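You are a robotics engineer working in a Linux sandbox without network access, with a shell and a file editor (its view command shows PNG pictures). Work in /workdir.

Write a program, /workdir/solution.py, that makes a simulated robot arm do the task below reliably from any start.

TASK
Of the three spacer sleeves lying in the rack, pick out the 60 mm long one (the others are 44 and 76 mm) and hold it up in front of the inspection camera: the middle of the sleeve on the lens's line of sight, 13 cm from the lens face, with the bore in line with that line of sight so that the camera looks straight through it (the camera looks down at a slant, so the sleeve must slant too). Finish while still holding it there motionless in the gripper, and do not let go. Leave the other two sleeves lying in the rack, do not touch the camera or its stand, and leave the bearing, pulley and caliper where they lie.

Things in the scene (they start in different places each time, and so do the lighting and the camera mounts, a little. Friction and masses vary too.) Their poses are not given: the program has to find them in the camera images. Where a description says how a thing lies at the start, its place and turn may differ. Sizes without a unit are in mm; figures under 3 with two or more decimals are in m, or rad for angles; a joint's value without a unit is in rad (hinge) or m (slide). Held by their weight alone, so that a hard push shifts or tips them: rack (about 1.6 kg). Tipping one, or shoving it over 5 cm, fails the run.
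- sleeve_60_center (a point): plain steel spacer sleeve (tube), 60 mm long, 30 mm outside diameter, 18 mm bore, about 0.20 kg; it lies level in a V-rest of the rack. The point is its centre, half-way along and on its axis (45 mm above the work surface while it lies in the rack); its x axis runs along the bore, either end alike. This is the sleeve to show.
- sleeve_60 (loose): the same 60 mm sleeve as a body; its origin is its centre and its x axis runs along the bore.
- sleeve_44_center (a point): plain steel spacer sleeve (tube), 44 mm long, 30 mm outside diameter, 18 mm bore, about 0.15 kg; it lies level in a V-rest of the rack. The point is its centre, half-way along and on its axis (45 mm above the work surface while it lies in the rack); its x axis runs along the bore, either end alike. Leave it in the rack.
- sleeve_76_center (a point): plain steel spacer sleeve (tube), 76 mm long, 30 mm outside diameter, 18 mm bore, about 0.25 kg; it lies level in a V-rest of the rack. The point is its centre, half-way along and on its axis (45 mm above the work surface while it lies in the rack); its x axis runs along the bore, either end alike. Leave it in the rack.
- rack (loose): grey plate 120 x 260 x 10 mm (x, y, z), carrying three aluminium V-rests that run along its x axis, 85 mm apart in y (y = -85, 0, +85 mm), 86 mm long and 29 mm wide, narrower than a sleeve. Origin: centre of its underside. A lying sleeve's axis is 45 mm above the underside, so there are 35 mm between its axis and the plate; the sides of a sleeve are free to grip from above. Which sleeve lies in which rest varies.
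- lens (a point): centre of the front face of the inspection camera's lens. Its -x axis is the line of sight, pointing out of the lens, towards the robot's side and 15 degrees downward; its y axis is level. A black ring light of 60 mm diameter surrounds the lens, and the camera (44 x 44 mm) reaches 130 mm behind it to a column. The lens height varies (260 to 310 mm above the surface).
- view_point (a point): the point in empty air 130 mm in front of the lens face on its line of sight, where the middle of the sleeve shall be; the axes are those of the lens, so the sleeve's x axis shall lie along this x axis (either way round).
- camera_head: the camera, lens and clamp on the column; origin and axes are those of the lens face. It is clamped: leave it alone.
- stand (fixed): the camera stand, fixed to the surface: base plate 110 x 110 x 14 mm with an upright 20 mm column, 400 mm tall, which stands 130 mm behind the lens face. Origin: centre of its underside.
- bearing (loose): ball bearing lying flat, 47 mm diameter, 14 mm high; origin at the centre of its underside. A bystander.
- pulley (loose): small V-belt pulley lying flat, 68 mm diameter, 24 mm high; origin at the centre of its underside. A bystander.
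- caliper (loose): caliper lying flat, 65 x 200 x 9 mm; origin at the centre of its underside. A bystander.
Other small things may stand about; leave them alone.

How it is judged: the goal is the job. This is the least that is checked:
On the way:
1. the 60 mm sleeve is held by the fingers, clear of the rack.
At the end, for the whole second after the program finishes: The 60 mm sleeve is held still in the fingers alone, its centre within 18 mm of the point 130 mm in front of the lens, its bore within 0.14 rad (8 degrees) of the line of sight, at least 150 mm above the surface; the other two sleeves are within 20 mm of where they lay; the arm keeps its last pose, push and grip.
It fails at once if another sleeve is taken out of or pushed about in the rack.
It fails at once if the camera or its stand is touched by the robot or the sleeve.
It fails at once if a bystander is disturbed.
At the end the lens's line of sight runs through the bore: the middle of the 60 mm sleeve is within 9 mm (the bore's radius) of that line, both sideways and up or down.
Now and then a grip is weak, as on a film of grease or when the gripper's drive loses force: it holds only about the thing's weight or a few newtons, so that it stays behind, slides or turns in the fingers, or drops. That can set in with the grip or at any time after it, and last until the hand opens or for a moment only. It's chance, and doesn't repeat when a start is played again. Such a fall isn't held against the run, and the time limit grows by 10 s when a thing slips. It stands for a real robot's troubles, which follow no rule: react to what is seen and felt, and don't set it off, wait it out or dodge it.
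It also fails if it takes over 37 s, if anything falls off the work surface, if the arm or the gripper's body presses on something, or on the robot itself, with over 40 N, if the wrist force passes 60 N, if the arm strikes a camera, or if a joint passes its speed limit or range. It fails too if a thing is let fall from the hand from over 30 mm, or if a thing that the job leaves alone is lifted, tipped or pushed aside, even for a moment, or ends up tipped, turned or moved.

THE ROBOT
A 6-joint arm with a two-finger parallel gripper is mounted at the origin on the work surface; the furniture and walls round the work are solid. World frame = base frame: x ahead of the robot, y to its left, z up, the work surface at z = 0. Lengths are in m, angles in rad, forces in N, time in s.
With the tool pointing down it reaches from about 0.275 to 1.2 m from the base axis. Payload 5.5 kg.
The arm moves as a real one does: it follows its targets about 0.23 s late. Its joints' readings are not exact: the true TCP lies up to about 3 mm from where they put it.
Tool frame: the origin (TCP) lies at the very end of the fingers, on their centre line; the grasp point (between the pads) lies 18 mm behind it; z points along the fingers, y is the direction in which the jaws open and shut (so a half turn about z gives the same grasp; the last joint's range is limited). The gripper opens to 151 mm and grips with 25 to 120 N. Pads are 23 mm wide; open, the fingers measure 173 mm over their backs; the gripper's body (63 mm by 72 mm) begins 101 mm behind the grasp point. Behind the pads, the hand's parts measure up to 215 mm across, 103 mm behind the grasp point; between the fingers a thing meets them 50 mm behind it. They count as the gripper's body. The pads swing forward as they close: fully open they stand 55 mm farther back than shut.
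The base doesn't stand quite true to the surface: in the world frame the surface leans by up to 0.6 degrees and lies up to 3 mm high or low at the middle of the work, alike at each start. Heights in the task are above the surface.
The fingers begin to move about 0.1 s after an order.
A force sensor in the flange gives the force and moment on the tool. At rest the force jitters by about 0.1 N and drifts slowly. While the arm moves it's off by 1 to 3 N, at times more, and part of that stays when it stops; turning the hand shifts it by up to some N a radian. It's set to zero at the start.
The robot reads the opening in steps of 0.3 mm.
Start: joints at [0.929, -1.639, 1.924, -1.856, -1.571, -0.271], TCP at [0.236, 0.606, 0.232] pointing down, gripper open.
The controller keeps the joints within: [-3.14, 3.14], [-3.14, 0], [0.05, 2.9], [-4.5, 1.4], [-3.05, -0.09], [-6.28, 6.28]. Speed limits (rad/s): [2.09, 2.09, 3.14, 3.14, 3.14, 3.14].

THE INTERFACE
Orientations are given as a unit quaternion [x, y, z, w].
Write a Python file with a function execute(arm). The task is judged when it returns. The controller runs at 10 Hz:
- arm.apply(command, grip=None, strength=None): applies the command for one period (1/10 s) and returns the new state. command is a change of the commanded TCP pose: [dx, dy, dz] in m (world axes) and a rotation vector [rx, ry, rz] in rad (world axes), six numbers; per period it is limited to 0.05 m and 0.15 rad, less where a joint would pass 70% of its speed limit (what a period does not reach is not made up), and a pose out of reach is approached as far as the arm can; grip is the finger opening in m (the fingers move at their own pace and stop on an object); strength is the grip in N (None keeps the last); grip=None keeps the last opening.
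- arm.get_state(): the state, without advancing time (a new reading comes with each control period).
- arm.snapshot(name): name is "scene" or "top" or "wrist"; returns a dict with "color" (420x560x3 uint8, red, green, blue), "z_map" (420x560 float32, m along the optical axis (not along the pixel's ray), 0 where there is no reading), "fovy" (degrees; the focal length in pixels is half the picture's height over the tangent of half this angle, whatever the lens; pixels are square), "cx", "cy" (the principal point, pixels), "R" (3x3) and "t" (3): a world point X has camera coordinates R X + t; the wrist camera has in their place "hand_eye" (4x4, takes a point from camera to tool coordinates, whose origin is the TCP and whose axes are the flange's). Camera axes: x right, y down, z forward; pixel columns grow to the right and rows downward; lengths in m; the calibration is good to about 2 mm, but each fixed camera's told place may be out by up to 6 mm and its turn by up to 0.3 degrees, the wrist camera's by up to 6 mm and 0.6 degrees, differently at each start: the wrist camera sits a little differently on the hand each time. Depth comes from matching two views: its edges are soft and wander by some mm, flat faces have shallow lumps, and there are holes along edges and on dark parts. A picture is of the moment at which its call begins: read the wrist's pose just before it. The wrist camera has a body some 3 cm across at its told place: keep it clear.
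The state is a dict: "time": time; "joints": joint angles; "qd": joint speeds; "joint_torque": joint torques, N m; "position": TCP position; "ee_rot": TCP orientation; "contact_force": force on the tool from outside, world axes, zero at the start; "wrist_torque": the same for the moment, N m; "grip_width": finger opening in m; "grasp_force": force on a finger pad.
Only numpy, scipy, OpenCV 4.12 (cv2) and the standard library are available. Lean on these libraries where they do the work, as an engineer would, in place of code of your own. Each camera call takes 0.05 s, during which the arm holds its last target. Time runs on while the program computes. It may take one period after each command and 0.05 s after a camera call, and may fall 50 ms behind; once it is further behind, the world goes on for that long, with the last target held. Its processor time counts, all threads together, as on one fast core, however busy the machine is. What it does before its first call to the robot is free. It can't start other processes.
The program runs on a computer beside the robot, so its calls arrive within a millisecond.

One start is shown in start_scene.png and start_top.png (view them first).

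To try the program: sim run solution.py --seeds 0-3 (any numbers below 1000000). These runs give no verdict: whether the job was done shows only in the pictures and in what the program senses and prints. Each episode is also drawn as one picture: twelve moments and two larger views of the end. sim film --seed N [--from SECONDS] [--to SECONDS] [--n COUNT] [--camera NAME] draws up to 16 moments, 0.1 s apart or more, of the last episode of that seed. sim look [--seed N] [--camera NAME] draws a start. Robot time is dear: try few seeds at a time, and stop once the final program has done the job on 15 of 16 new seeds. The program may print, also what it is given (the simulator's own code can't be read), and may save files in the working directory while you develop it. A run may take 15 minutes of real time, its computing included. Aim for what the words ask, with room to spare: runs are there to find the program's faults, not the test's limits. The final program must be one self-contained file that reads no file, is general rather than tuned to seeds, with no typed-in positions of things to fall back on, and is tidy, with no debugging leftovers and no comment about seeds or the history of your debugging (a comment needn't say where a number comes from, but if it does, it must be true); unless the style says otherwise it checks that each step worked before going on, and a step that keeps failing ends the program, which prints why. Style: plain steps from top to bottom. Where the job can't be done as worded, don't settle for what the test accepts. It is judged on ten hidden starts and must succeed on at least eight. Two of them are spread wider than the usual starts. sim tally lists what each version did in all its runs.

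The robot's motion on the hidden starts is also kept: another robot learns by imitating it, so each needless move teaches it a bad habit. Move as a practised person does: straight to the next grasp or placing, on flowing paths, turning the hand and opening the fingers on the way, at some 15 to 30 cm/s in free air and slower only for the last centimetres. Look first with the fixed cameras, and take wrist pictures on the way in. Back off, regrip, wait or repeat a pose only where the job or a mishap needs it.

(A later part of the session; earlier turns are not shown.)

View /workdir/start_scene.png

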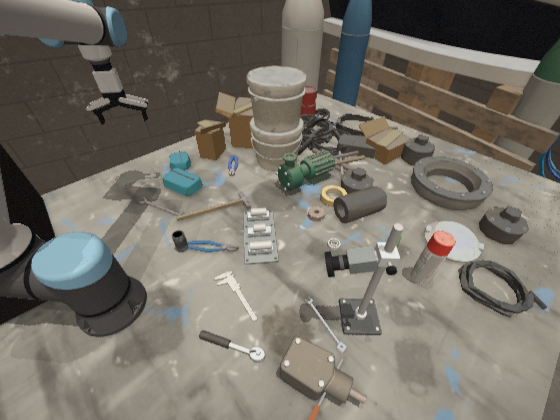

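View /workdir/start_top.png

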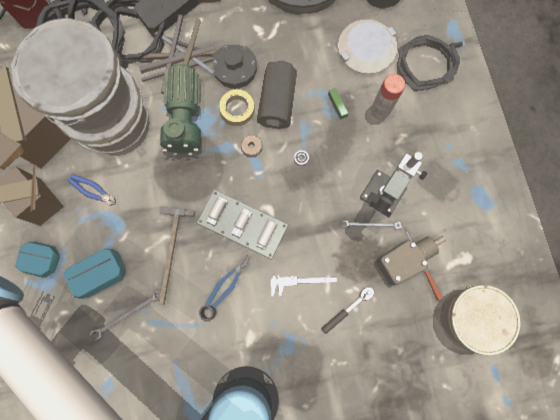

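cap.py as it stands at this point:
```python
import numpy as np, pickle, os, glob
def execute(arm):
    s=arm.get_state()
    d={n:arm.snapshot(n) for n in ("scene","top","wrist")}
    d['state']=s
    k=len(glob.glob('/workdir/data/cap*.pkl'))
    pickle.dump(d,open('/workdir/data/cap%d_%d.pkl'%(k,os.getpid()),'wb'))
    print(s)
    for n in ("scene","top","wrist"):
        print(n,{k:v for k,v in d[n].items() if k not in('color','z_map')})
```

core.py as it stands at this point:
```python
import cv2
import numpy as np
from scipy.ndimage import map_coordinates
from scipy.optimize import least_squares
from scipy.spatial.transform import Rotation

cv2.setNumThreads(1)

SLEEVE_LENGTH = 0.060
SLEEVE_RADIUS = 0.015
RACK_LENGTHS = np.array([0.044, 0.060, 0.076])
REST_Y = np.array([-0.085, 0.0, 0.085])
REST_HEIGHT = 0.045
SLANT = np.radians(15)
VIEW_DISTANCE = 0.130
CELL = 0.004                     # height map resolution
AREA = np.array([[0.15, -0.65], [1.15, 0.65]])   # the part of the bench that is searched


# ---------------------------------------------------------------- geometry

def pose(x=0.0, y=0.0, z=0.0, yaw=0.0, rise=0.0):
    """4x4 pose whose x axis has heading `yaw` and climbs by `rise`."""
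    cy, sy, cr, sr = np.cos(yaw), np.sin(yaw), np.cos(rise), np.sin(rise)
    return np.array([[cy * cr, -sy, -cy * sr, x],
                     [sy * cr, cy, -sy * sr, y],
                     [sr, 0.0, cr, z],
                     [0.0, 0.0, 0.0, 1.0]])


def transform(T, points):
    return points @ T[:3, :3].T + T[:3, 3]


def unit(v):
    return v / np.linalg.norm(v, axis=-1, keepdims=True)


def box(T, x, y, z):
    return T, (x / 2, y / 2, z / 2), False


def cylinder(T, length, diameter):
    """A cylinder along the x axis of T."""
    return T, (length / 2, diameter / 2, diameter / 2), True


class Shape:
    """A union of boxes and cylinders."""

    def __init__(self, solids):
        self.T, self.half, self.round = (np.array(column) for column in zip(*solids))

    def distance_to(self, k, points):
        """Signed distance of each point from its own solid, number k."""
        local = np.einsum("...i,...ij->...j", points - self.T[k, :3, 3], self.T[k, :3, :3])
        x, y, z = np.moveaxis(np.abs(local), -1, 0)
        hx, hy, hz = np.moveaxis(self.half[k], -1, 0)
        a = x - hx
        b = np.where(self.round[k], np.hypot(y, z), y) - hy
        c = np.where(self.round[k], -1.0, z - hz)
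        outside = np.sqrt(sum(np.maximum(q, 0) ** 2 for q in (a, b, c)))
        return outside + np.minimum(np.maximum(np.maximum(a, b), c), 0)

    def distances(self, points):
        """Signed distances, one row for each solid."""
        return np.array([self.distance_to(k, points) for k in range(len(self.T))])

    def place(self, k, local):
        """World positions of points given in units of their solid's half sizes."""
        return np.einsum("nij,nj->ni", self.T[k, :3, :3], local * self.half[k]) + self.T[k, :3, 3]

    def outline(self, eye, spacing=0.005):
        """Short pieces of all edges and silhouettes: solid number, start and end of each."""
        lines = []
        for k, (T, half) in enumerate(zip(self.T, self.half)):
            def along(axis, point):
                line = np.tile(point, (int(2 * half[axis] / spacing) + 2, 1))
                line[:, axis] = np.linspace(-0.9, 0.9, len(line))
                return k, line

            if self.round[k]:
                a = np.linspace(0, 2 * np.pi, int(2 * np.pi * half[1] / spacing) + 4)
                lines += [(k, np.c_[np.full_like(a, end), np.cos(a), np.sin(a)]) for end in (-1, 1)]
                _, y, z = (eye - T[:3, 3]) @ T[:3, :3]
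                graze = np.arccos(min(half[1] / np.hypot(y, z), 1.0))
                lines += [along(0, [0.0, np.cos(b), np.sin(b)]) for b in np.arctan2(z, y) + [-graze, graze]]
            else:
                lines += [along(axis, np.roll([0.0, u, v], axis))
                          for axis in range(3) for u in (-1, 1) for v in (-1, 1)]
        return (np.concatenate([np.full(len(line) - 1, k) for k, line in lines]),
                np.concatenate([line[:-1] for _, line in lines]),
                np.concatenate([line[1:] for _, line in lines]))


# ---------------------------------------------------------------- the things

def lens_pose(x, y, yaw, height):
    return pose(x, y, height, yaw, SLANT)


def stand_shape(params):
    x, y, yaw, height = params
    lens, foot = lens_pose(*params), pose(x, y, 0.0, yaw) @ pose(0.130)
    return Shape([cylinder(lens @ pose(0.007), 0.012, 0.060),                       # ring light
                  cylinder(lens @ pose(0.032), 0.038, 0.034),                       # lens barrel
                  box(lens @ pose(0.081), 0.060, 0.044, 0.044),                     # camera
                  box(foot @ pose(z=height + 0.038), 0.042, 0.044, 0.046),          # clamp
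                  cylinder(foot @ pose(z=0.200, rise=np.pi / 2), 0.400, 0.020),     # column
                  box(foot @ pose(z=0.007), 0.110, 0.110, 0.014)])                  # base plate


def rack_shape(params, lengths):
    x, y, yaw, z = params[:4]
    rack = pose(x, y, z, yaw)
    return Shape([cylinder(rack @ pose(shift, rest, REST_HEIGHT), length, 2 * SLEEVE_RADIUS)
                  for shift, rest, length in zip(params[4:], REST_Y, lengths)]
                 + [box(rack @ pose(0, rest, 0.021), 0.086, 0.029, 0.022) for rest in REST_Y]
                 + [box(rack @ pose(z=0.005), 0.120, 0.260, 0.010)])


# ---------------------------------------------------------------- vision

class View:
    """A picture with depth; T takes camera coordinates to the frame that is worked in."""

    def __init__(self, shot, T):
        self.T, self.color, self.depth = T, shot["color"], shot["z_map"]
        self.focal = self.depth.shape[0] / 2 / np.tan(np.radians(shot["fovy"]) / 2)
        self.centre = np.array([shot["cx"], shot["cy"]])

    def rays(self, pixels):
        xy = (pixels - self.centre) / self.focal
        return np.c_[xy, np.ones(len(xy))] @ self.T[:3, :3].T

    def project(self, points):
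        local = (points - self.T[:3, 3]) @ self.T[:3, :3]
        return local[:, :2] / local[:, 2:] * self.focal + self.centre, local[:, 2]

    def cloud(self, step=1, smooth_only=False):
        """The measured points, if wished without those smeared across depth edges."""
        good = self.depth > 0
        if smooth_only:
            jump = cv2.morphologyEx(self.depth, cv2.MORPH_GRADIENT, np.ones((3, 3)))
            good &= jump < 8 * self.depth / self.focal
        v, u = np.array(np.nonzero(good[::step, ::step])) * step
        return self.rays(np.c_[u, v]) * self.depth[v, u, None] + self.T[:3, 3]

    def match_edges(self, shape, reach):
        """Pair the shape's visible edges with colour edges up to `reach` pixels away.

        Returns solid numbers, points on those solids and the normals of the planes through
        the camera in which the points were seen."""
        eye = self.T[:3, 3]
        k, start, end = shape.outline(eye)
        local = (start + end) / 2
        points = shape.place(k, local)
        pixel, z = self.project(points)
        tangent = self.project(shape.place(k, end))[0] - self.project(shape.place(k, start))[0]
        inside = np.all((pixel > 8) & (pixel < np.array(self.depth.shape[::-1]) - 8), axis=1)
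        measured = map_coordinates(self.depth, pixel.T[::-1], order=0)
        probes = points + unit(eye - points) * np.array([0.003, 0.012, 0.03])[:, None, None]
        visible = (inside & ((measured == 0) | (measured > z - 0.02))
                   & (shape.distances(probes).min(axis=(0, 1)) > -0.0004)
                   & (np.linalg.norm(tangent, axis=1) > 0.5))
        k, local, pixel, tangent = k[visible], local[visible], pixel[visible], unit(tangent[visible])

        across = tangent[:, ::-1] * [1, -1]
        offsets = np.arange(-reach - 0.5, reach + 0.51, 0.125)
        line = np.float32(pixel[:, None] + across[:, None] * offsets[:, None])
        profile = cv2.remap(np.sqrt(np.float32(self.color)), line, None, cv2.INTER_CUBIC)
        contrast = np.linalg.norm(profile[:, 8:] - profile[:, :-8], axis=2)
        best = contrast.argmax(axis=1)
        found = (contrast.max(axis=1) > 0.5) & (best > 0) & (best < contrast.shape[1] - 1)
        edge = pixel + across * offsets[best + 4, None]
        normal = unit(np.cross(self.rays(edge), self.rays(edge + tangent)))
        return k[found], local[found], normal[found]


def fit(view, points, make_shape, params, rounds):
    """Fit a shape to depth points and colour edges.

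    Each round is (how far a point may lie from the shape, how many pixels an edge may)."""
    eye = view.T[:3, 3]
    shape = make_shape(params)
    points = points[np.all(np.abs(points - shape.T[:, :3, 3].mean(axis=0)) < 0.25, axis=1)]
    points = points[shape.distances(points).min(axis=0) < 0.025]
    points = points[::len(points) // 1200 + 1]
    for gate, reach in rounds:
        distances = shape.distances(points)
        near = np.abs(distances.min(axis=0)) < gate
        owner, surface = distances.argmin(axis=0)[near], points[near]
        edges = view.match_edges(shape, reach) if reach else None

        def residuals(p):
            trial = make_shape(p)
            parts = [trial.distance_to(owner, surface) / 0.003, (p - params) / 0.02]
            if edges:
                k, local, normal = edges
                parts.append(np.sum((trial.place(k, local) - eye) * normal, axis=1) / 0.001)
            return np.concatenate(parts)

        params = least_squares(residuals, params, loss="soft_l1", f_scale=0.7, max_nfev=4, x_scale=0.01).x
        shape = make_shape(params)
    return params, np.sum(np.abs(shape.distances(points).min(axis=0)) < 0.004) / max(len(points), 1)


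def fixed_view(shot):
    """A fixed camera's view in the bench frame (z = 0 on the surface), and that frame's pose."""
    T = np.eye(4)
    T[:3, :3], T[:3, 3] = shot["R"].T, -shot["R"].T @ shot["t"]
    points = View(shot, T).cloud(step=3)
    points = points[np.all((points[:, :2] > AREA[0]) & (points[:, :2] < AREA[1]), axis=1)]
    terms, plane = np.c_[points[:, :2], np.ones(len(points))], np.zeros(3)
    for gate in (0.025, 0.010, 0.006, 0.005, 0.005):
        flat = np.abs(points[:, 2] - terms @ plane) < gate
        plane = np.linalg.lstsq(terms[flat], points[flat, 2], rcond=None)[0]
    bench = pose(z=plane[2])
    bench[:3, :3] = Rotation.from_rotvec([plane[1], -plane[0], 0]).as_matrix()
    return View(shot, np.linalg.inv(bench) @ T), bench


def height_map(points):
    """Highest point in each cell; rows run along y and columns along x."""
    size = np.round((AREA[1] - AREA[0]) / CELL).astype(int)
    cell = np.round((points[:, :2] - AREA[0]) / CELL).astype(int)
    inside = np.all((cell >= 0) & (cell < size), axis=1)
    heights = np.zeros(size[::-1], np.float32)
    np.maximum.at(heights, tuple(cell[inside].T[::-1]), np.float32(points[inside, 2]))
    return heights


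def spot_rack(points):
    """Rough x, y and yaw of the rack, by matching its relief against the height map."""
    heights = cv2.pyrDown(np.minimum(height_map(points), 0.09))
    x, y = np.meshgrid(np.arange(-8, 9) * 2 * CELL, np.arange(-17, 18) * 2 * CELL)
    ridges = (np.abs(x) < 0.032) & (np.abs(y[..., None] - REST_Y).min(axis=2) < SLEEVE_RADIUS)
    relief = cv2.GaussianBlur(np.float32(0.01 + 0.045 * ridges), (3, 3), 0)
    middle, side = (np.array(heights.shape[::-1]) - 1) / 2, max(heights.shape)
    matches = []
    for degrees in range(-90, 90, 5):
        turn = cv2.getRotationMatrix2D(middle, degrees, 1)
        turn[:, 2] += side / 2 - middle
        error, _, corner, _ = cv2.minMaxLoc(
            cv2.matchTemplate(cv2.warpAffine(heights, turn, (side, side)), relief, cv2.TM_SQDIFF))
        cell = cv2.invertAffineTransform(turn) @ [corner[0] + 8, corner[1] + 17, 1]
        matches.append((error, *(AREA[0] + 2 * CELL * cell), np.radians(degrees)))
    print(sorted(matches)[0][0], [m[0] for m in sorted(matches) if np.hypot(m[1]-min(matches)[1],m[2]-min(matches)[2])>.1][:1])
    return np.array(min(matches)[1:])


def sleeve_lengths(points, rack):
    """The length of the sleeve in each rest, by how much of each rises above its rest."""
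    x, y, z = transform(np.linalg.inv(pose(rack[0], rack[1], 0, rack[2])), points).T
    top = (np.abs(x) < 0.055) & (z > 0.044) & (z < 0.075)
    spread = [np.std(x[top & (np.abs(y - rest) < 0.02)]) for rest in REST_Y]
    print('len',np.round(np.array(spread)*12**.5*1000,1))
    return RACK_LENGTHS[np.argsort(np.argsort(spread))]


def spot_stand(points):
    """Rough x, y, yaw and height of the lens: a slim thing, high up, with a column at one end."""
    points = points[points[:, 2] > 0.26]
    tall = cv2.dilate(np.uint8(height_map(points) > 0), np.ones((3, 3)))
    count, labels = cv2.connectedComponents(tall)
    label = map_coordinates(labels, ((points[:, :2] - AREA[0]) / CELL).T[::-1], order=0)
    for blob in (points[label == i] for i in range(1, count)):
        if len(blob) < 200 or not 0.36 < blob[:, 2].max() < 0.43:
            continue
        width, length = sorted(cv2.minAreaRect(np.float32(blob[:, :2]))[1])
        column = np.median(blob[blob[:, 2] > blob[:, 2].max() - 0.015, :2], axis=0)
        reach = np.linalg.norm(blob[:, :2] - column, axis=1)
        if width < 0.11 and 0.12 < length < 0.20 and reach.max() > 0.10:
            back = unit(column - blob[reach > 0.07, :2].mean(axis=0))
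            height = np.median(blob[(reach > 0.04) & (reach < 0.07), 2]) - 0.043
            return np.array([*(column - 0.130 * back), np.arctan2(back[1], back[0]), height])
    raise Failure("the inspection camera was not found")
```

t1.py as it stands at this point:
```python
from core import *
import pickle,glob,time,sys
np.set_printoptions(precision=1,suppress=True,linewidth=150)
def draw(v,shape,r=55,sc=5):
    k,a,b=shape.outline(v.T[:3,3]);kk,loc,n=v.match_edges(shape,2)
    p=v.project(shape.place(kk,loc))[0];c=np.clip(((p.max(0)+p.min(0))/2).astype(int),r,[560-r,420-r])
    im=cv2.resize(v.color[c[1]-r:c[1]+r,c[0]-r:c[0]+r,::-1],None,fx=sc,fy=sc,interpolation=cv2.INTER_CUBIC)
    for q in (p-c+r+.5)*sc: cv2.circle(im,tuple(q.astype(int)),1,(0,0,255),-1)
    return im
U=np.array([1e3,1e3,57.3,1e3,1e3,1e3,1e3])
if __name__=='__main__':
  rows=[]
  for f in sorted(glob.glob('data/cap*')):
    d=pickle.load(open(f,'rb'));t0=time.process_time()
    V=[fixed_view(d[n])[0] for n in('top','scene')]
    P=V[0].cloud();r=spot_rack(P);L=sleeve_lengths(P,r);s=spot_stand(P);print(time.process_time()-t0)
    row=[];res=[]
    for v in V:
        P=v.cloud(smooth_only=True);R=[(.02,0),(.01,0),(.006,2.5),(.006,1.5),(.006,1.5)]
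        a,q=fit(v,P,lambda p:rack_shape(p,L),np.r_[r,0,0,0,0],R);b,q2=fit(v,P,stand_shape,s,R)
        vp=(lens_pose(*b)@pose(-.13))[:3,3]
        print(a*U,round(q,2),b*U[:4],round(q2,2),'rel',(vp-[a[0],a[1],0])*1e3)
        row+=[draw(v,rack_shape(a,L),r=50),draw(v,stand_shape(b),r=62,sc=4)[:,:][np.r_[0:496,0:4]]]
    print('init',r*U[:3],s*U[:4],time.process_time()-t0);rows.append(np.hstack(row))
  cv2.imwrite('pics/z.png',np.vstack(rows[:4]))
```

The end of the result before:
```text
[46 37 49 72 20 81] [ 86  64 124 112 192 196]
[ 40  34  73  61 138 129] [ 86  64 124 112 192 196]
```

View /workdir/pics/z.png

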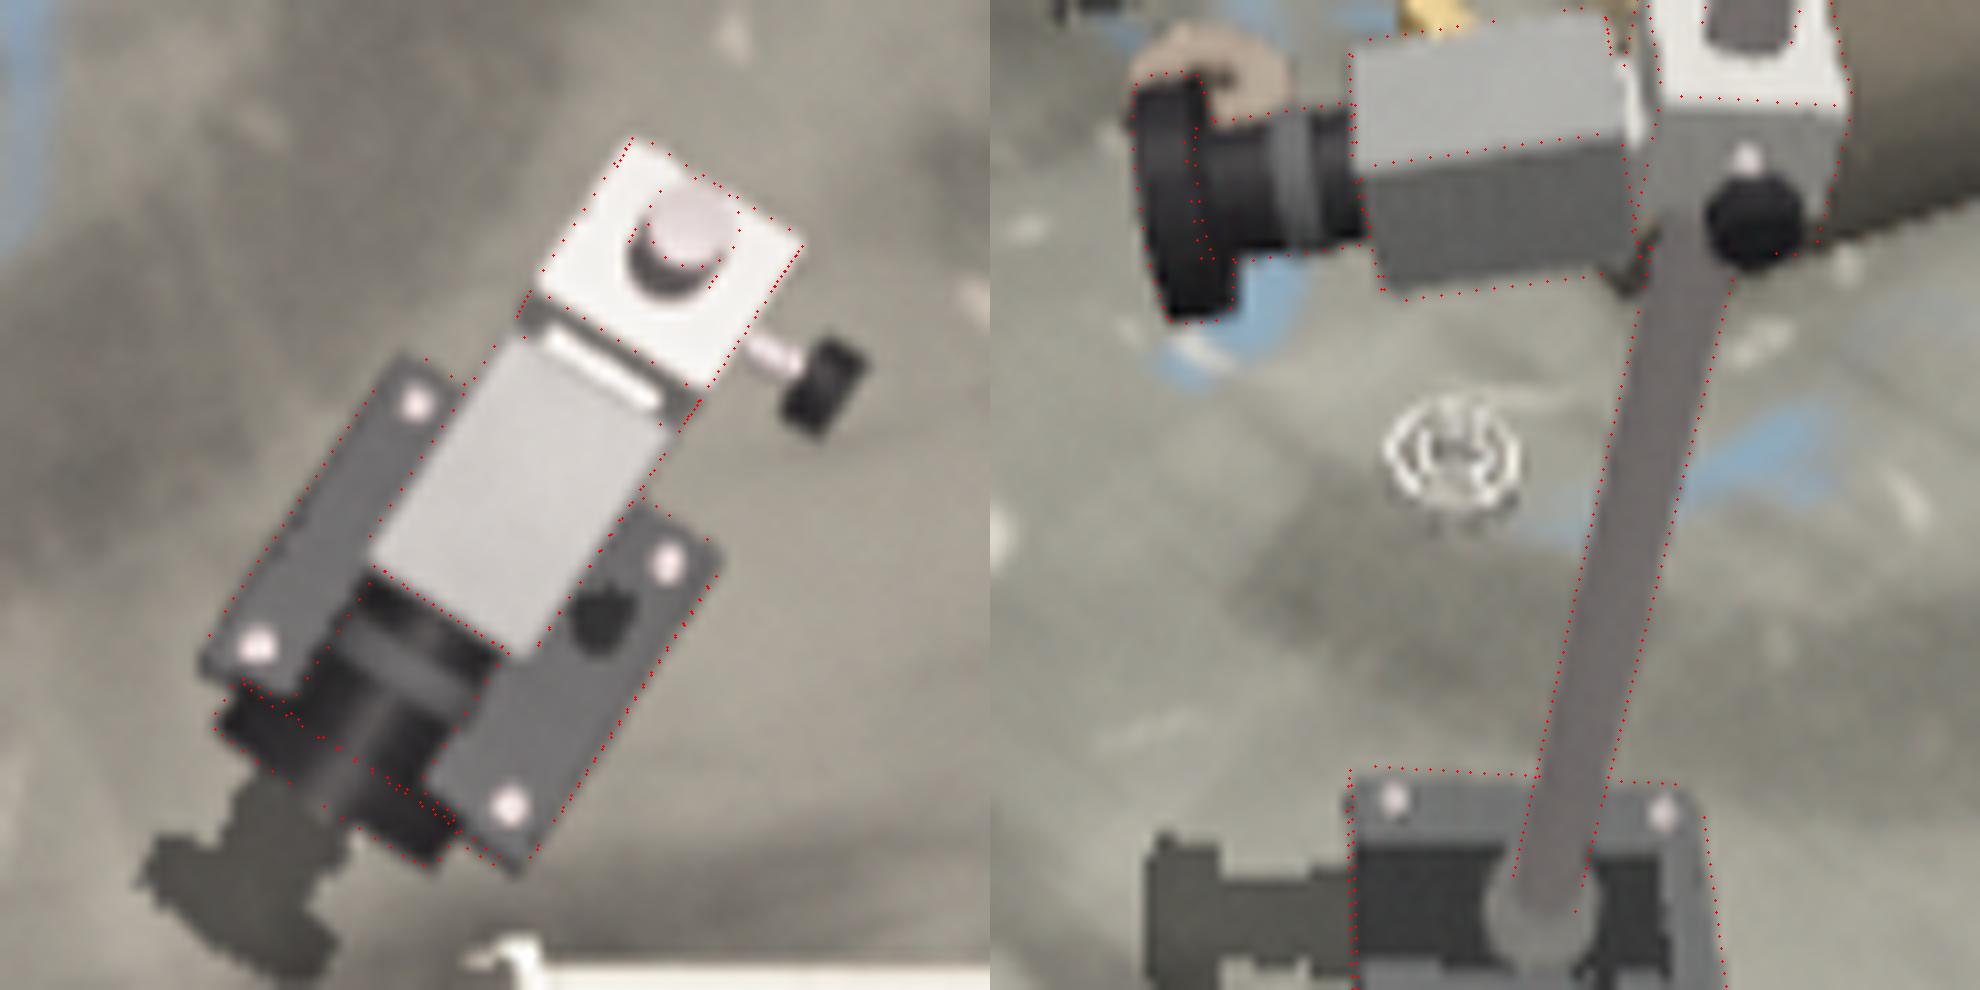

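```bash
cd /workdir; sed -i '/print(/d;/for n in ("scene","top","wrist"):$/d' cap.py; sim run cap.py --seeds 4-11 >/dev/null; python3 - <<'E'
s=open('core.py').read()
a=s.index('def rack_shape');b=s.index('# ---------------------------------------------------------------- vision')
s=s[:a]+'''def rack_shape(params, lengths):
    x, y, yaw, *lift = params
    rack = pose(x, y, sum(lift), yaw)
    return Shape([cylinder(rack @ pose(0, rest, REST_HEIGHT), length, 2 * SLEEVE_RADIUS)
                  for rest, length in zip(REST_Y, lengths)]
                 + [box(rack @ pose(0, rest, 0.021), 0.086, 0.029, 0.022) for rest in REST_Y]
                 + [box(rack @ pose(z=0.005), 0.120, 0.260, 0.010)])


'''+s[b:]
s=s.replace("make_shape, params, rounds):","make_shape, params, rounds, sd=.003):").replace("surface) / 0.003","surface) / (sd if reach else .003)")
s=s.replace("    print(sorted(m","    #print(sorted(m")
open('core.py','w').write(s)
E
cat > t4.py <<'E'
from t1 import *
A=[]
for f in sorted(glob.glob('data/cap*')):
    d=pickle.load(open(f,'rb'))
    V=[fixed_view(d[n])[0] for n in('top','scene')]
    P=V[0].cloud();r=spot_rack(P);L=sleeve_lengths(P,r);s=spot_stand(P)
    out=[]
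    for v in V:
      P=v.cloud(smooth_only=True);o=[]
      for R,sd in([(.02,0),(.01,0),(.006,0)],.003),([(.02,0),(.01,0),(.006,3),(.006,2),(.006,1.5)],.003),([(.02,0),(.01,0),(.006,3),(.006,2),(.006,1.5)],.008):
        a,q=fit(v,P,lambda p:rack_shape(p,L),r,R,sd);b,q2=fit(v,P,stand_shape,s,R,sd)
        vp=(lens_pose(*b)@pose(-.13))[:3,3]
        o.append(np.r_[a*U[:3],b*U[:4],(vp-[a[0],a[1],0])*1e3])
      out.append(o)
    sleeve_lengths(V[1].cloud(),a);sleeve_lengths(V[1].cloud(smooth_only=True),a)
    out=np.array(out);A.append(out)
    print(f,out[0,2],'\n   diff',(out[0]-out[1])[:,[6,5,7,8,9]].ravel())
A=np.array(A);D=(A[:,0]-A[:,1]);print('mean',D.mean(0),'\nstd',D.std(0));E=A[:,:,2]-A[:,:,0];print('edge-depth',E.mean(0),E.std(0))
E
OMP_NUM_THREADS=1 python3 t4.py
```

```text
len [75.  58.6 37.3]
len [74.9 57.2 44.6]
len [69.4 54.5 39.2]
data/cap0_906.pkl [ 468.7   57.3   19.8  520.4 -219.   -34.7  307.8  -51.5 -204.8  274.2] 
   diff [ 0.4 -2.  -4.9 -7.9  0.4  1.   0.2 -1.1 -2.6  1.   0.8  0.6 -1.1 -3.3  0.8]
len [39.2 60.1 75.9]
len [47.  60.3 69.3]
len [40.9 57.4 67.8]
data/cap10_1278.pkl [ 533.6  -40.5   13.4  528.3 -229.1  -27.7  300.3 -116.5 -130.2  266.7] 
   diff [ -1.7  -3.    7.   -5.9  -1.7   0.5   0.7   1.5 -20.4   0.5   0.7   0.7   1.7 -18.3   0.7]
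len [58.4 75.7 41.2]
len [60.2 78.2 40.9]
len [56.2 72.  32.8]
data/cap11_1284.pkl [ 523.6   97.5    0.4  494.  -383.3  -32.1  286.  -135.9 -414.   252.3] 
   diff [ -1.8   1.1 -15.9  10.   -1.8  -1.4  -0.8  -1.7  11.   -1.4  -2.5  -2.4   1.5  14.2  -2.5]
len [53.8 45.1 68.8]
len [62.3 42.1 71. ]
len [57.5 38.1 64.6]
data/cap1_902.pkl [ 543.9    1.6  -26.   539.  -192.1  -34.   265.4 -108.9 -123.5  231.7] 
   diff [-1.5  1.7 -2.7 -2.5 -1.5 -0.4  0.1  0.6  2.  -0.4  0.4  0.2 -0.3  0.4  0.4]
len [72.2 42.9 63.3]
len [75.4 47.5 58. ]
len [69.8 42.5 50.4]
data/cap2_905.pkl [ 640.6  -25.1    0.5  630.7 -211.3  -26.9  286.5 -121.9 -129.3  252.8] 
   diff [ -1.9   2.4 -12.4  -7.4  -1.9   1.2   0.4  -0.8   2.9   1.2   0.7   0.3  -0.1   4.4   0.7]
len [44.7 68.3 63. ]
len [45.4 73.6 59.9]
len [38.4 67.4 53.3]
data/cap3_901.pkl [ 482.1  -18.1   15.   589.5 -175.9  -28.2  285.9   -3.3  -98.5  252.3] 
   diff [  0.6   2.5 -15.3 -18.1   0.6   3.5   0.4  -2.9  -9.9   3.5   6.6   1.5  -5.5 -12.4   6.6]
len [60.7 49.6 75.5]
len [56.7 40.1 71.2]
len [50.  37.5 63. ]
data/cap4_1244.pkl [ 501.7   67.6   -5.5  514.3 -253.8  -21.8  273.1 -104.  -274.8  239.5] 
   diff [ -0.4  -0.3 -10.9   4.   -0.4  -0.1   0.4 -12.2   0.2  -0.1  -0.8   0.2 -10.5   2.1  -0.8]
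len [72.2 38.2 58.5]
len [75.3 43.4 60. ]
len [70.  37.5 55.4]
data/cap5_1241.pkl [ 535.7  -56.8    8.   485.8 -346.5  -12.8  265.4 -172.4 -261.9  231.7] 
   diff [  0.5  10.3 -19.3 -40.3   0.5   1.    8.2 -12.8 -22.5   1.   -0.3   7.4 -10.5 -18.8  -0.3]
len [37.9 72.1 59.9]
len [45.2 73.1 63.4]
len [43.8 70.4 58.7]
data/cap6_1243.pkl [ 523.4   46.9    0.5  521.5 -328.6  -18.3  308.2 -121.1 -336.1  274.6] 
   diff [ -0.5   5.8 -13.6 -15.9  -0.5   0.9   0.2  -2.7   0.6   0.9   0.8   0.3  -2.    0.8   0.8]
len [73.3 64.1 41.8]
len [73.5 56.6 46.5]
len [70.9 49.7 42.1]
data/cap7_1245.pkl [ 493.9  -31.9    0.5  604.  -169.4  -30.7  291.7    2.1  -73.5  258.1] 
   diff [-2.8  1.5 -7.8 -5.5 -2.8  0.5  0.8 -2.3  0.7  0.5  1.3  0.8 -1.7  1.4  1.3]
len [75.5 39.1 59.3]
len [73.7 40.  60. ]
len [73.3 36.3 57.8]
data/cap8_1281.pkl [ 513.8  -22.9  -18.5  468.3 -354.7   -7.3  276.9 -170.1 -315.8  243.3] 
   diff [  2.6   7.5  -7.2 -11.    2.6   2.8   8.9  -3.4 -23.6   2.8   2.3   8.2  -2.5 -22.3   2.3]
len [73.7 40.7 63.1]
len [75.  46.  58.5]
len [66.7 34.6 51.6]
data/cap9_1275.pkl [ 446.4  135.5   36.   582.5 -247.6  -15.5  267.8   15.1 -349.5  234.2] 
   diff [  0.1   4.8 -13.4 -17.6   0.1   0.4   9.4 -11.6 -35.2   0.4   1.1   1.9  -3.6  -4.5   1.1]
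mean [[ 6.7  1.9 -0.6 -1.3 -2.3  2.7 -0.5 -9.7 -9.8 -0.5]
 [ 3.4  0.2 -0.9  0.8 -2.8  2.4  0.8 -4.1 -8.1  0.8]
 [ 2.8 -0.2 -1.   0.8 -1.4  1.6  0.9 -2.9 -4.7  0.9]] 
std [[ 3.7  6.8  0.9  3.8  4.8  3.7  1.4  6.8 12.2  1.4]
 [ 3.   6.2  2.1  4.1  4.9  3.7  1.2  4.9 13.5  1.2]
 [ 3.6  5.9  2.   4.5  3.4  2.9  2.1  3.9 10.5  2.1]]
edge-depth [[ 1.4  0.8  0.2  1.4 -0.8 -0.8  1.2  0.5  0.   1.2]
 [ 5.4  2.8  0.6 -0.7 -1.7  0.3 -0.3 -6.3 -5.2 -0.3]] [[1.7 1.8 1.1 2.8 3.5 2.3 1.1 3.9 8.5 1.1]
 [5.4 5.2 1.5 2.7 1.1 1.3 1.3 4.1 6.8 1.3]]
```

```bash
cd /workdir; cat > t5.py <<'E'
from t1 import *
rows=[]
for i in sys.argv[1:]:
    d=pickle.load(open(glob.glob(f'data/cap{i}_*')[0],'rb'))
    V=[fixed_view(d[n])[0] for n in('top','scene')]
    P=V[0].cloud();r=spot_rack(P);L=sleeve_lengths(P,r);s=spot_stand(P);row=[];print(r*U[:3],s*U[:4])
    for v in V:
        P=v.cloud(smooth_only=True);R=[(.02,0),(.01,0),(.006,3),(.006,2),(.006,1.5)]
        a,q=fit(v,P,lambda p:rack_shape(p,L),r,R);b,q2=fit(v,P,stand_shape,s,R);print('  ',a*U[:3],b*U[:4])
        row+=[draw(v,rack_shape(a,L),r=50,sc=4),draw(v,stand_shape(b),r=100,sc=2)]
    rows.append(np.hstack(row))
cv2.imwrite('pics/z.png',np.vstack(rows))
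E
python3 t5.py 5 8 10 11
```

View /workdir/pics/z.png

```text
len [72.2 38.2 58.5]
[530.1 -59.   10. ] [ 484.2 -343.   -20.5  263. ]
   [535.8 -56.8   8. ] [ 485.8 -346.8  -12.   265.6]
   [527.7 -56.3  12.2] [ 485.7 -341.1  -20.2  264.6]
len [75.5 39.1 59.3]
[513.7 -26.2 -20. ] [ 465.8 -352.1  -12.4  274.6]
   [513.9 -23.  -18.5] [ 468.5 -354.    -6.6  276.5]
   [515.4 -24.3 -18.5] [ 469.6 -351.   -15.5  273.7]
len [39.2 60.1 75.9]
[535.2 -41.8  10. ] [ 523.5 -226.5  -28.3  296.2]
   [533.5 -40.4  13.4] [ 528.5 -229.   -27.9  299.5]
   [526.3 -55.3  13.2] [ 519.1 -224.8  -28.5  299. ]
len [58.4 75.7 41.2]
[522.  98.   0.] [ 490.4 -386.9  -30.7  283.3]
   [523.6  97.5   0.4] [ 494.  -383.6  -30.6  286.5]
   [523.3 100.3  -1. ] [ 496.4 -390.3  -29.8  287.8]
```

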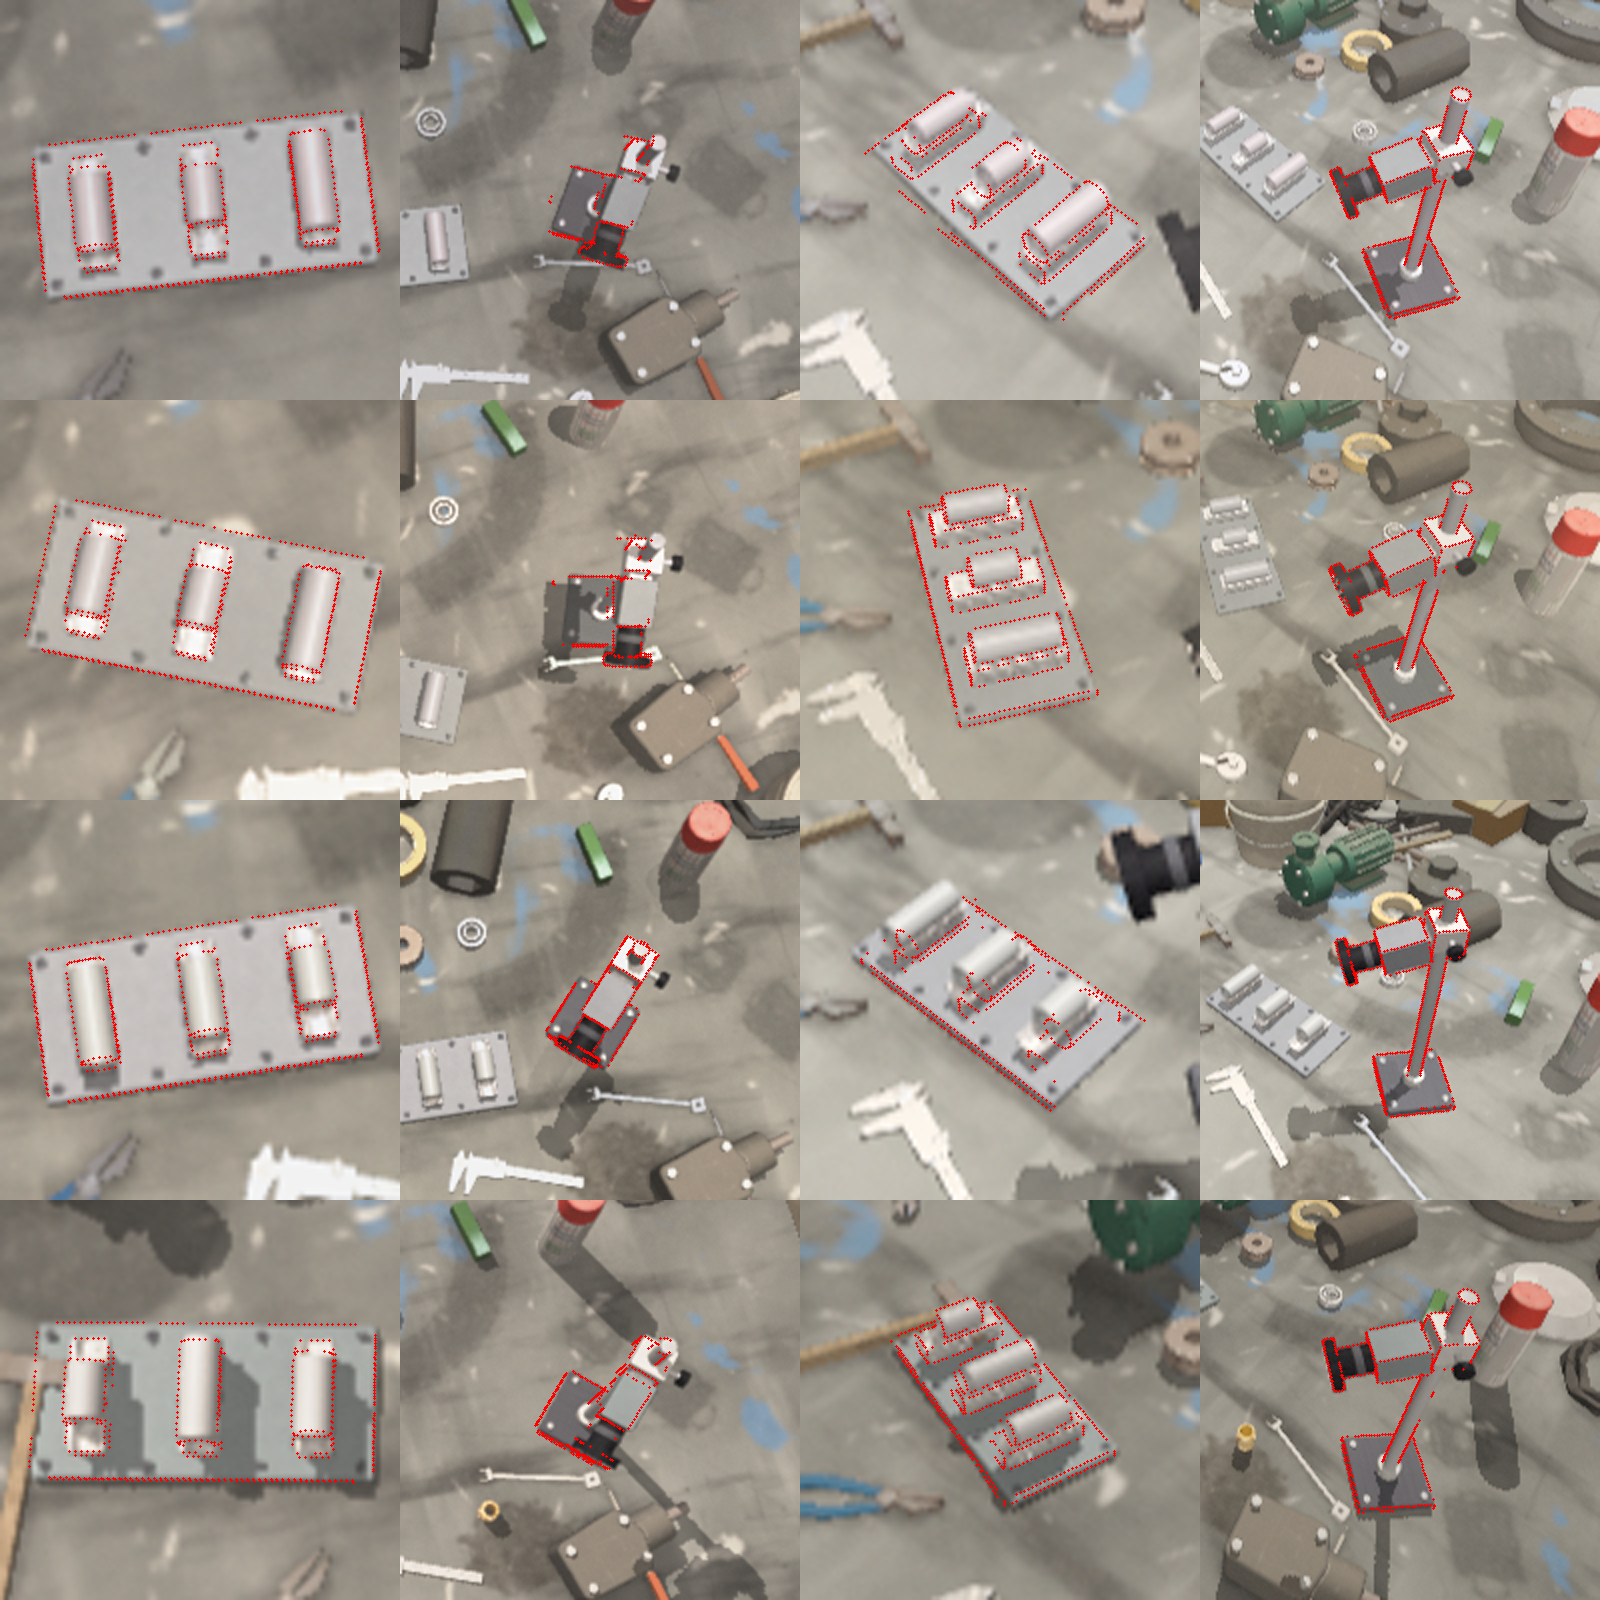

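```bash
cd /workdir; python3 - <<'E'
s=open('core.py').read()
a=s.index('    def match_edges');b=s.index('def fixed_view')
s=s[:a]+'''    def scan_edges(self, shape, reach):
        """Colour contrast across the shape's visible edges, to `reach` pixels on either side.

        Returns for each edge piece its solid's number, its place on that solid, its pixel,
        its normal in the picture and the contrast in steps of 1 / SUBPIXEL pixels."""
        eye = self.T[:3, 3]
        k, start, end = shape.outline(eye)
        local = (start + end) / 2
        points = shape.place(k, local)
        pixel, z = self.project(points)
        tangent = self.project(shape.place(k, end))[0] - self.project(shape.place(k, start))[0]
        inside = np.all((pixel > reach) & (pixel < np.array(self.depth.shape[::-1]) - reach), axis=1)
        measured = map_coordinates(self.depth, pixel.T[::-1], order=0)
        probes = points + unit(eye - points) * np.array([0.003, 0.012, 0.03])[:, None, None]
        visible = (inside & ((measured == 0) | (measured > z - 0.05))
                   & (shape.distances(probes).min(axis=(0, 1)) > -0.0004)
                   & (np.linalg.norm(tangent, axis=1) > 0.7))
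        pixel, across = pixel[visible], unit(tangent[visible])[:, ::-1] * [1, -1]
        offsets = np.linspace(-reach - 0.5, reach + 0.5, int((2 * reach + 1) * SUBPIXEL) + 1)
        line = np.float32(pixel[:, None] + across[:, None] * offsets[:, None])
        profile = cv2.remap(self.color, line, None, cv2.INTER_CUBIC)
        contrast = np.linalg.norm(profile[:, SUBPIXEL:] - profile[:, :-SUBPIXEL], axis=2)
        return k[visible], local[visible], pixel, across, contrast


def search(view, make_shape, params, steps=(0.002, 0.002, 0.02), reach=8):
    """The x, y and yaw, on a grid round `params`, that put most of the outline on colour edges."""
    k, local, pixel, across, contrast = view.scan_edges(make_shape(params), reach)
    nudges = np.eye(3, len(params)) * np.array(steps)[:, None]
    slopes = [np.sum((view.project(make_shape(params + nudge).place(k, local))[0] - pixel) * across, axis=1)
              for nudge in nudges]
    grid = np.mgrid[-8:9, -8:9, -5:6].reshape(3, -1).T
    index = (np.float32(grid) @ np.float32(slopes) + reach) * SUBPIXEL
    index = np.clip(index + 0.5, 0, contrast.shape[1] - 1).astype(np.int32)
    votes = np.tanh(contrast / 1.5)[np.arange(len(k)), index].sum(axis=1)
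    return params + grid[votes.argmax()] @ nudges


def fit(view, make_shape, params, sd=.006):
    """Fit a shape to the view's colour edges and depth; also gives the share of its edges that match."""
    params = search(view, make_shape, params)
    shape = make_shape(params)
    points = view.cloud(smooth_only=True)
    points = points[(points[:, 2] > 0.025) & np.all(np.abs(points[:, :2] - params[:2]) < 0.15, axis=1)]
    points = points[::len(points) // 800 + 1]
    for reach in (2.0, 1.5, 1.5):
        distances = shape.distances(points)
        near = np.abs(distances.min(axis=0)) < 0.007
        owner, surface = distances.argmin(axis=0)[near], points[near]
        k, local, pixel, across, contrast = view.scan_edges(shape, reach)
        offset = contrast.argmax(axis=1) / SUBPIXEL - reach
        found = (contrast.max(axis=1) > 0.5) & (np.abs(offset) < reach)
        edge = pixel + across * offset[:, None]

        def residuals(p):
            trial = make_shape(p)
            miss = np.sum((view.project(trial.place(k, local))[0] - edge) * across, axis=1)
            return np.r_[miss[found] / 0.4, trial.distance_to(owner, surface) / sd]

        params = least_squares(residuals, params, loss="soft_l1", max_nfev=3, x_scale="jac").x
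        shape = make_shape(params)
    return params, np.mean(found & (np.abs(offset) < 1.0))


'''+s[b:]
s=s.replace('self.T, self.color, self.depth = T, shot["color"], shot["z_map"]','self.T, self.color, self.depth = T, np.sqrt(np.float32(shot["color"])), shot["z_map"]')
s=s.replace("CELL = 0.004","SUBPIXEL = 8\nCELL = 0.004")
s=s.replace('''    return pose(x, y, height, yaw, SLANT)''','''    return pose(x, y, height, yaw) @ pose(-0.130, rise=SLANT)''')
s=s.replace("pose(x, y, 0.0, yaw) @ pose(0.130)","pose(x, y, 0.0, yaw)").replace("*(column - 0.130 * back)","*column")
s=s.replace("    print('len'","    #print('len'")
open('core.py','w').write(s)
s=open('t1.py').read()
s=s.replace("kk,loc,n=v.match_edges(shape,2)","kk,loc,*_=v.scan_edges(shape,2)").replace("v.color[c[1]-r:c[1]+r,c[0]-r:c[0]+r,::-1]","np.uint8(v.color[c[1]-r:c[1]+r,c[0]-r:c[0]+r,::-1]**2)")
open('t1.py','w').write(s)
E
cat > t4.py <<'E'
from t1 import *
A=[];rows=[]
for f in sorted(glob.glob('data/cap*')):
    d=pickle.load(open(f,'rb'));t0=time.process_time()
    V=[fixed_view(d[n])[0] for n in('top','scene')]
    P=V[0].cloud();r=spot_rack(P);L=sleeve_lengths(np.vstack([P,V[1].cloud()]),r);s=spot_stand(P)
    out=[];Q=[];row=[]
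    for v in V:
      o=[]
      for sd in(.003,.006,.02):
        a,q=fit(v,lambda p:rack_shape(p,L),r,sd);b,q2=fit(v,stand_shape,s,sd)
        vp=(lens_pose(*b)@pose(-.13))[:3,3]
        o.append(np.r_[a*U[:3],b*U[:4],(vp-[a[0],a[1],0])*1e3])
      out.append(o);Q+=[q*10,q2*10];row+=[draw(v,rack_shape(a,L),r=50,sc=4),draw(v,stand_shape(b),r=100,sc=2)]
    out=np.array(out);A.append(out);rows.append(np.hstack(row))
    print(f,L*1e3,out[0,1],np.array(Q),round(time.process_time()-t0,2),'\n   diff',(out[0]-out[1])[1])
A=np.array(A);D=(A[:,0]-A[:,1]);print('mean\n',D.mean(0),'\nstd\n',D.std(0))
cv2.imwrite('pics/z.png',np.vstack([rows[int(i)] for i in sys.argv[1:]]))
E
OMP_NUM_THREADS=1 python3 t4.py 1 2 5 7
```

```text
data/cap0_906.pkl [76. 60. 44.] [ 468.6   57.3   19.8  627.5 -293.   -34.7  307.5  -51.3 -204.9  273.8] [8.3 9.  5.6 7.7] 1.77 
   diff [ 0.6 -4.9 -0.1  0.9 -4.7  0.4  1.1 -0.6 -1.1  1.1]
data/cap10_1278.pkl [44. 60. 76.] [ 533.6  -40.6   13.4  643.6 -289.7  -27.8  299.5 -116.1 -130.   265.8] [7.9 8.6 6.7 8. ] 1.43 
   diff [11.9 -3.6 -0.2 10.5 -2.6  0.8  0.5 -3.1 -2.3  0.5]
data/cap11_1284.pkl [60. 76. 44.] [ 523.6   97.8    0.4  606.1 -455.1  -29.6  287.6 -139.8 -426.9  254. ] [6.4 7.7 7.2 8. ] 1.76 
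   diff [-2.1 -1.9  0.6 -3.1 -0.1  0.1 -0.3 -1.3  1.2 -0.3]
data/cap1_902.pkl [60. 44. 76.] [ 545.2    4.4  -26.   646.9 -264.7  -34.   264.7 -110.2 -126.3  231. ] [8.1 8.9 7.5 7.3] 1.27 
   diff [ 5.7  1.7  0.1  4.6  0.4  0.3 -0.1 -1.9 -2.5 -0.1]
data/cap2_905.pkl [76. 44. 60.] [ 640.6  -24.5    0.5  746.6 -270.1  -26.9  286.5 -121.9 -130.   252.8] [6.7 7.7 6.4 8.2] 1.46 
   diff [ 6.8 -9.3 -0.2  7.3 -4.3  0.3  1.  -0.2  3.7  1. ]
data/cap3_901.pkl [44. 76. 60.] [ 482.2  -18.6   14.8  704.6 -237.6  -28.3  284.1   -2.7  -98.   250.5] [7.5 8.6 6.3 7.6] 1.3 
   diff [-6.   5.8 -0.  -7.3  6.2  0.9  1.2 -3.4 -3.3  1.2]
data/cap4_1244.pkl [60. 44. 76.] [ 501.6   67.8   -5.5  634.8 -302.   -21.7  272.9 -104.2 -275.2  239.3] [7.1 8.8 7.7 8. ] 1.24 
   diff [-2.2 -0.9 -0.2 -4.6  0.1  0.3 -0.3 -2.9 -0.3 -0.3]
data/cap5_1241.pkl [76. 44. 60.] [ 535.8  -56.7    8.   608.3 -388.6  -19.5  265.4 -168.5 -246.7  231.7] [8.  7.7 6.9 7.9] 1.43 
   diff [ 0.3 -3.7 -0.6  1.  -2.3  0.8  0.5 -0.5 -2.1  0.5]
data/cap6_1243.pkl [44. 76. 60.] [ 523.4   47.1    0.4  645.3 -369.5  -18.3  307.2 -120.7 -336.2  273.5] [8.  8.2 7.2 7.6] 1.35 
   diff [ 0.4 -0.1 -0.2 -1.1  1.7  0.4  0.8 -2.   0.2  0.8]
data/cap7_1245.pkl [76. 60. 44.] [ 493.9  -31.8    0.5  716.  -235.9  -30.8  291.1    2.7  -73.1  257.4] [7.6 8.7 7.2 8.1] 1.4 
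   diff [ 3.3 -5.   0.1  3.6 -0.8  0.8  0.9 -1.6  1.1  0.9]
data/cap8_1281.pkl [76. 44. 60.] [ 514.   -22.6  -18.4  594.1 -385.7  -14.7  276.4 -167.  -298.1  242.7] [7.9 8.6 7.7 7.5] 1.42 
   diff [-1.4  1.7 -0.1 -0.4  0.4  0.9  2.5 -0.  -5.1  2.5]
data/cap9_1275.pkl [76. 44. 60.] [ 444.7  137.5   36.   708.7 -281.9  -13.2  266.4   15.2 -361.1  232.8] [7.  8.5 6.2 7.7] 1.37 
   diff [-6.3 -1.  -0.8 -7.6 -1.   1.  -0.8 -2.3 -4.3 -0.8]
mean
 [[ 0.8 -2.2 -0.1 -0.1 -1.1  0.5  0.5 -1.7 -0.9  0.5]
 [ 0.9 -1.8 -0.1  0.3 -0.6  0.6  0.6 -1.6 -1.2  0.6]
 [ 1.  -1.5 -0.2  0.6  0.1  0.5  1.3 -1.3 -0.4  1.3]] 
std
 [[5.1 3.6 0.4 5.3 2.8 0.3 1.  1.  2.1 1. ]
 [5.1 3.8 0.3 5.3 2.8 0.3 0.8 1.1 2.4 0.8]
 [5.1 3.9 0.3 5.5 2.7 0.3 1.2 1.6 2.8 1.2]]
```

```bash
cd /workdir; cat > t6.py <<'E'
from t1 import *
A=[]
for f in sorted(glob.glob('data/cap*')):
    d=pickle.load(open(f,'rb'));s=d['wrist'];w=d['state']['grip_width']
    P=View(s,s['hand_eye']).cloud()
    g=P[(P[:,2]<-.1)];g=np.percentile(g[:,0],80)
    p=P[(abs(P[:,2]+.078)<.01)&(abs(abs(P[:,1])-w/2)<.02)&(abs(P[:,0])<.025)]
    x=np.percentile(p[:,0],85);i=p[(p[:,0]<x-.004)&(p[:,0]>x-.016)];l,r=np.median(i[i[:,1]<0,1]),np.median(i[i[:,1]>0,1])
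    A.append(np.array([g,x,g-x,(l+r)/2,r-l])*1e3);print(A[-1],len(p),len(i))
print(np.mean(A,0),np.std(A,0))
E
python3 t6.py
```

```text
[ 21.5  12.3   9.2   1.1 150.6] 2643 983
[ 20.7  12.1   8.6   3.4 151.3] 2721 1029
[ 15.7   6.6   9.1   2.9 151.1] 2432 867
[ 17.7   8.7   9.    2.9 151.1] 2736 929
[ 16.3   7.2   9.1   2.1 150.7] 2391 934
[ 18.6   9.6   9.   -3.2 150.5] 2911 1106
[ 24.7  15.9   8.8   2.6 150.5] 2326 814
[ 21.1  12.    9.2   2.9 150.5] 2926 1195
[ 21.5  12.4   9.1   1.1 150.9] 2194 741
[ 21.1  11.9   9.2  -0.3 150.7] 2597 1032
[ 17.2   8.3   8.9  -2.6 150.6] 2626 979
[ 19.7  10.5   9.2  -1.1 150.4] 2623 1067
[ 19.7  10.6   9.    1.  150.7] [2.5 2.5 0.2 2.2 0.3]
```

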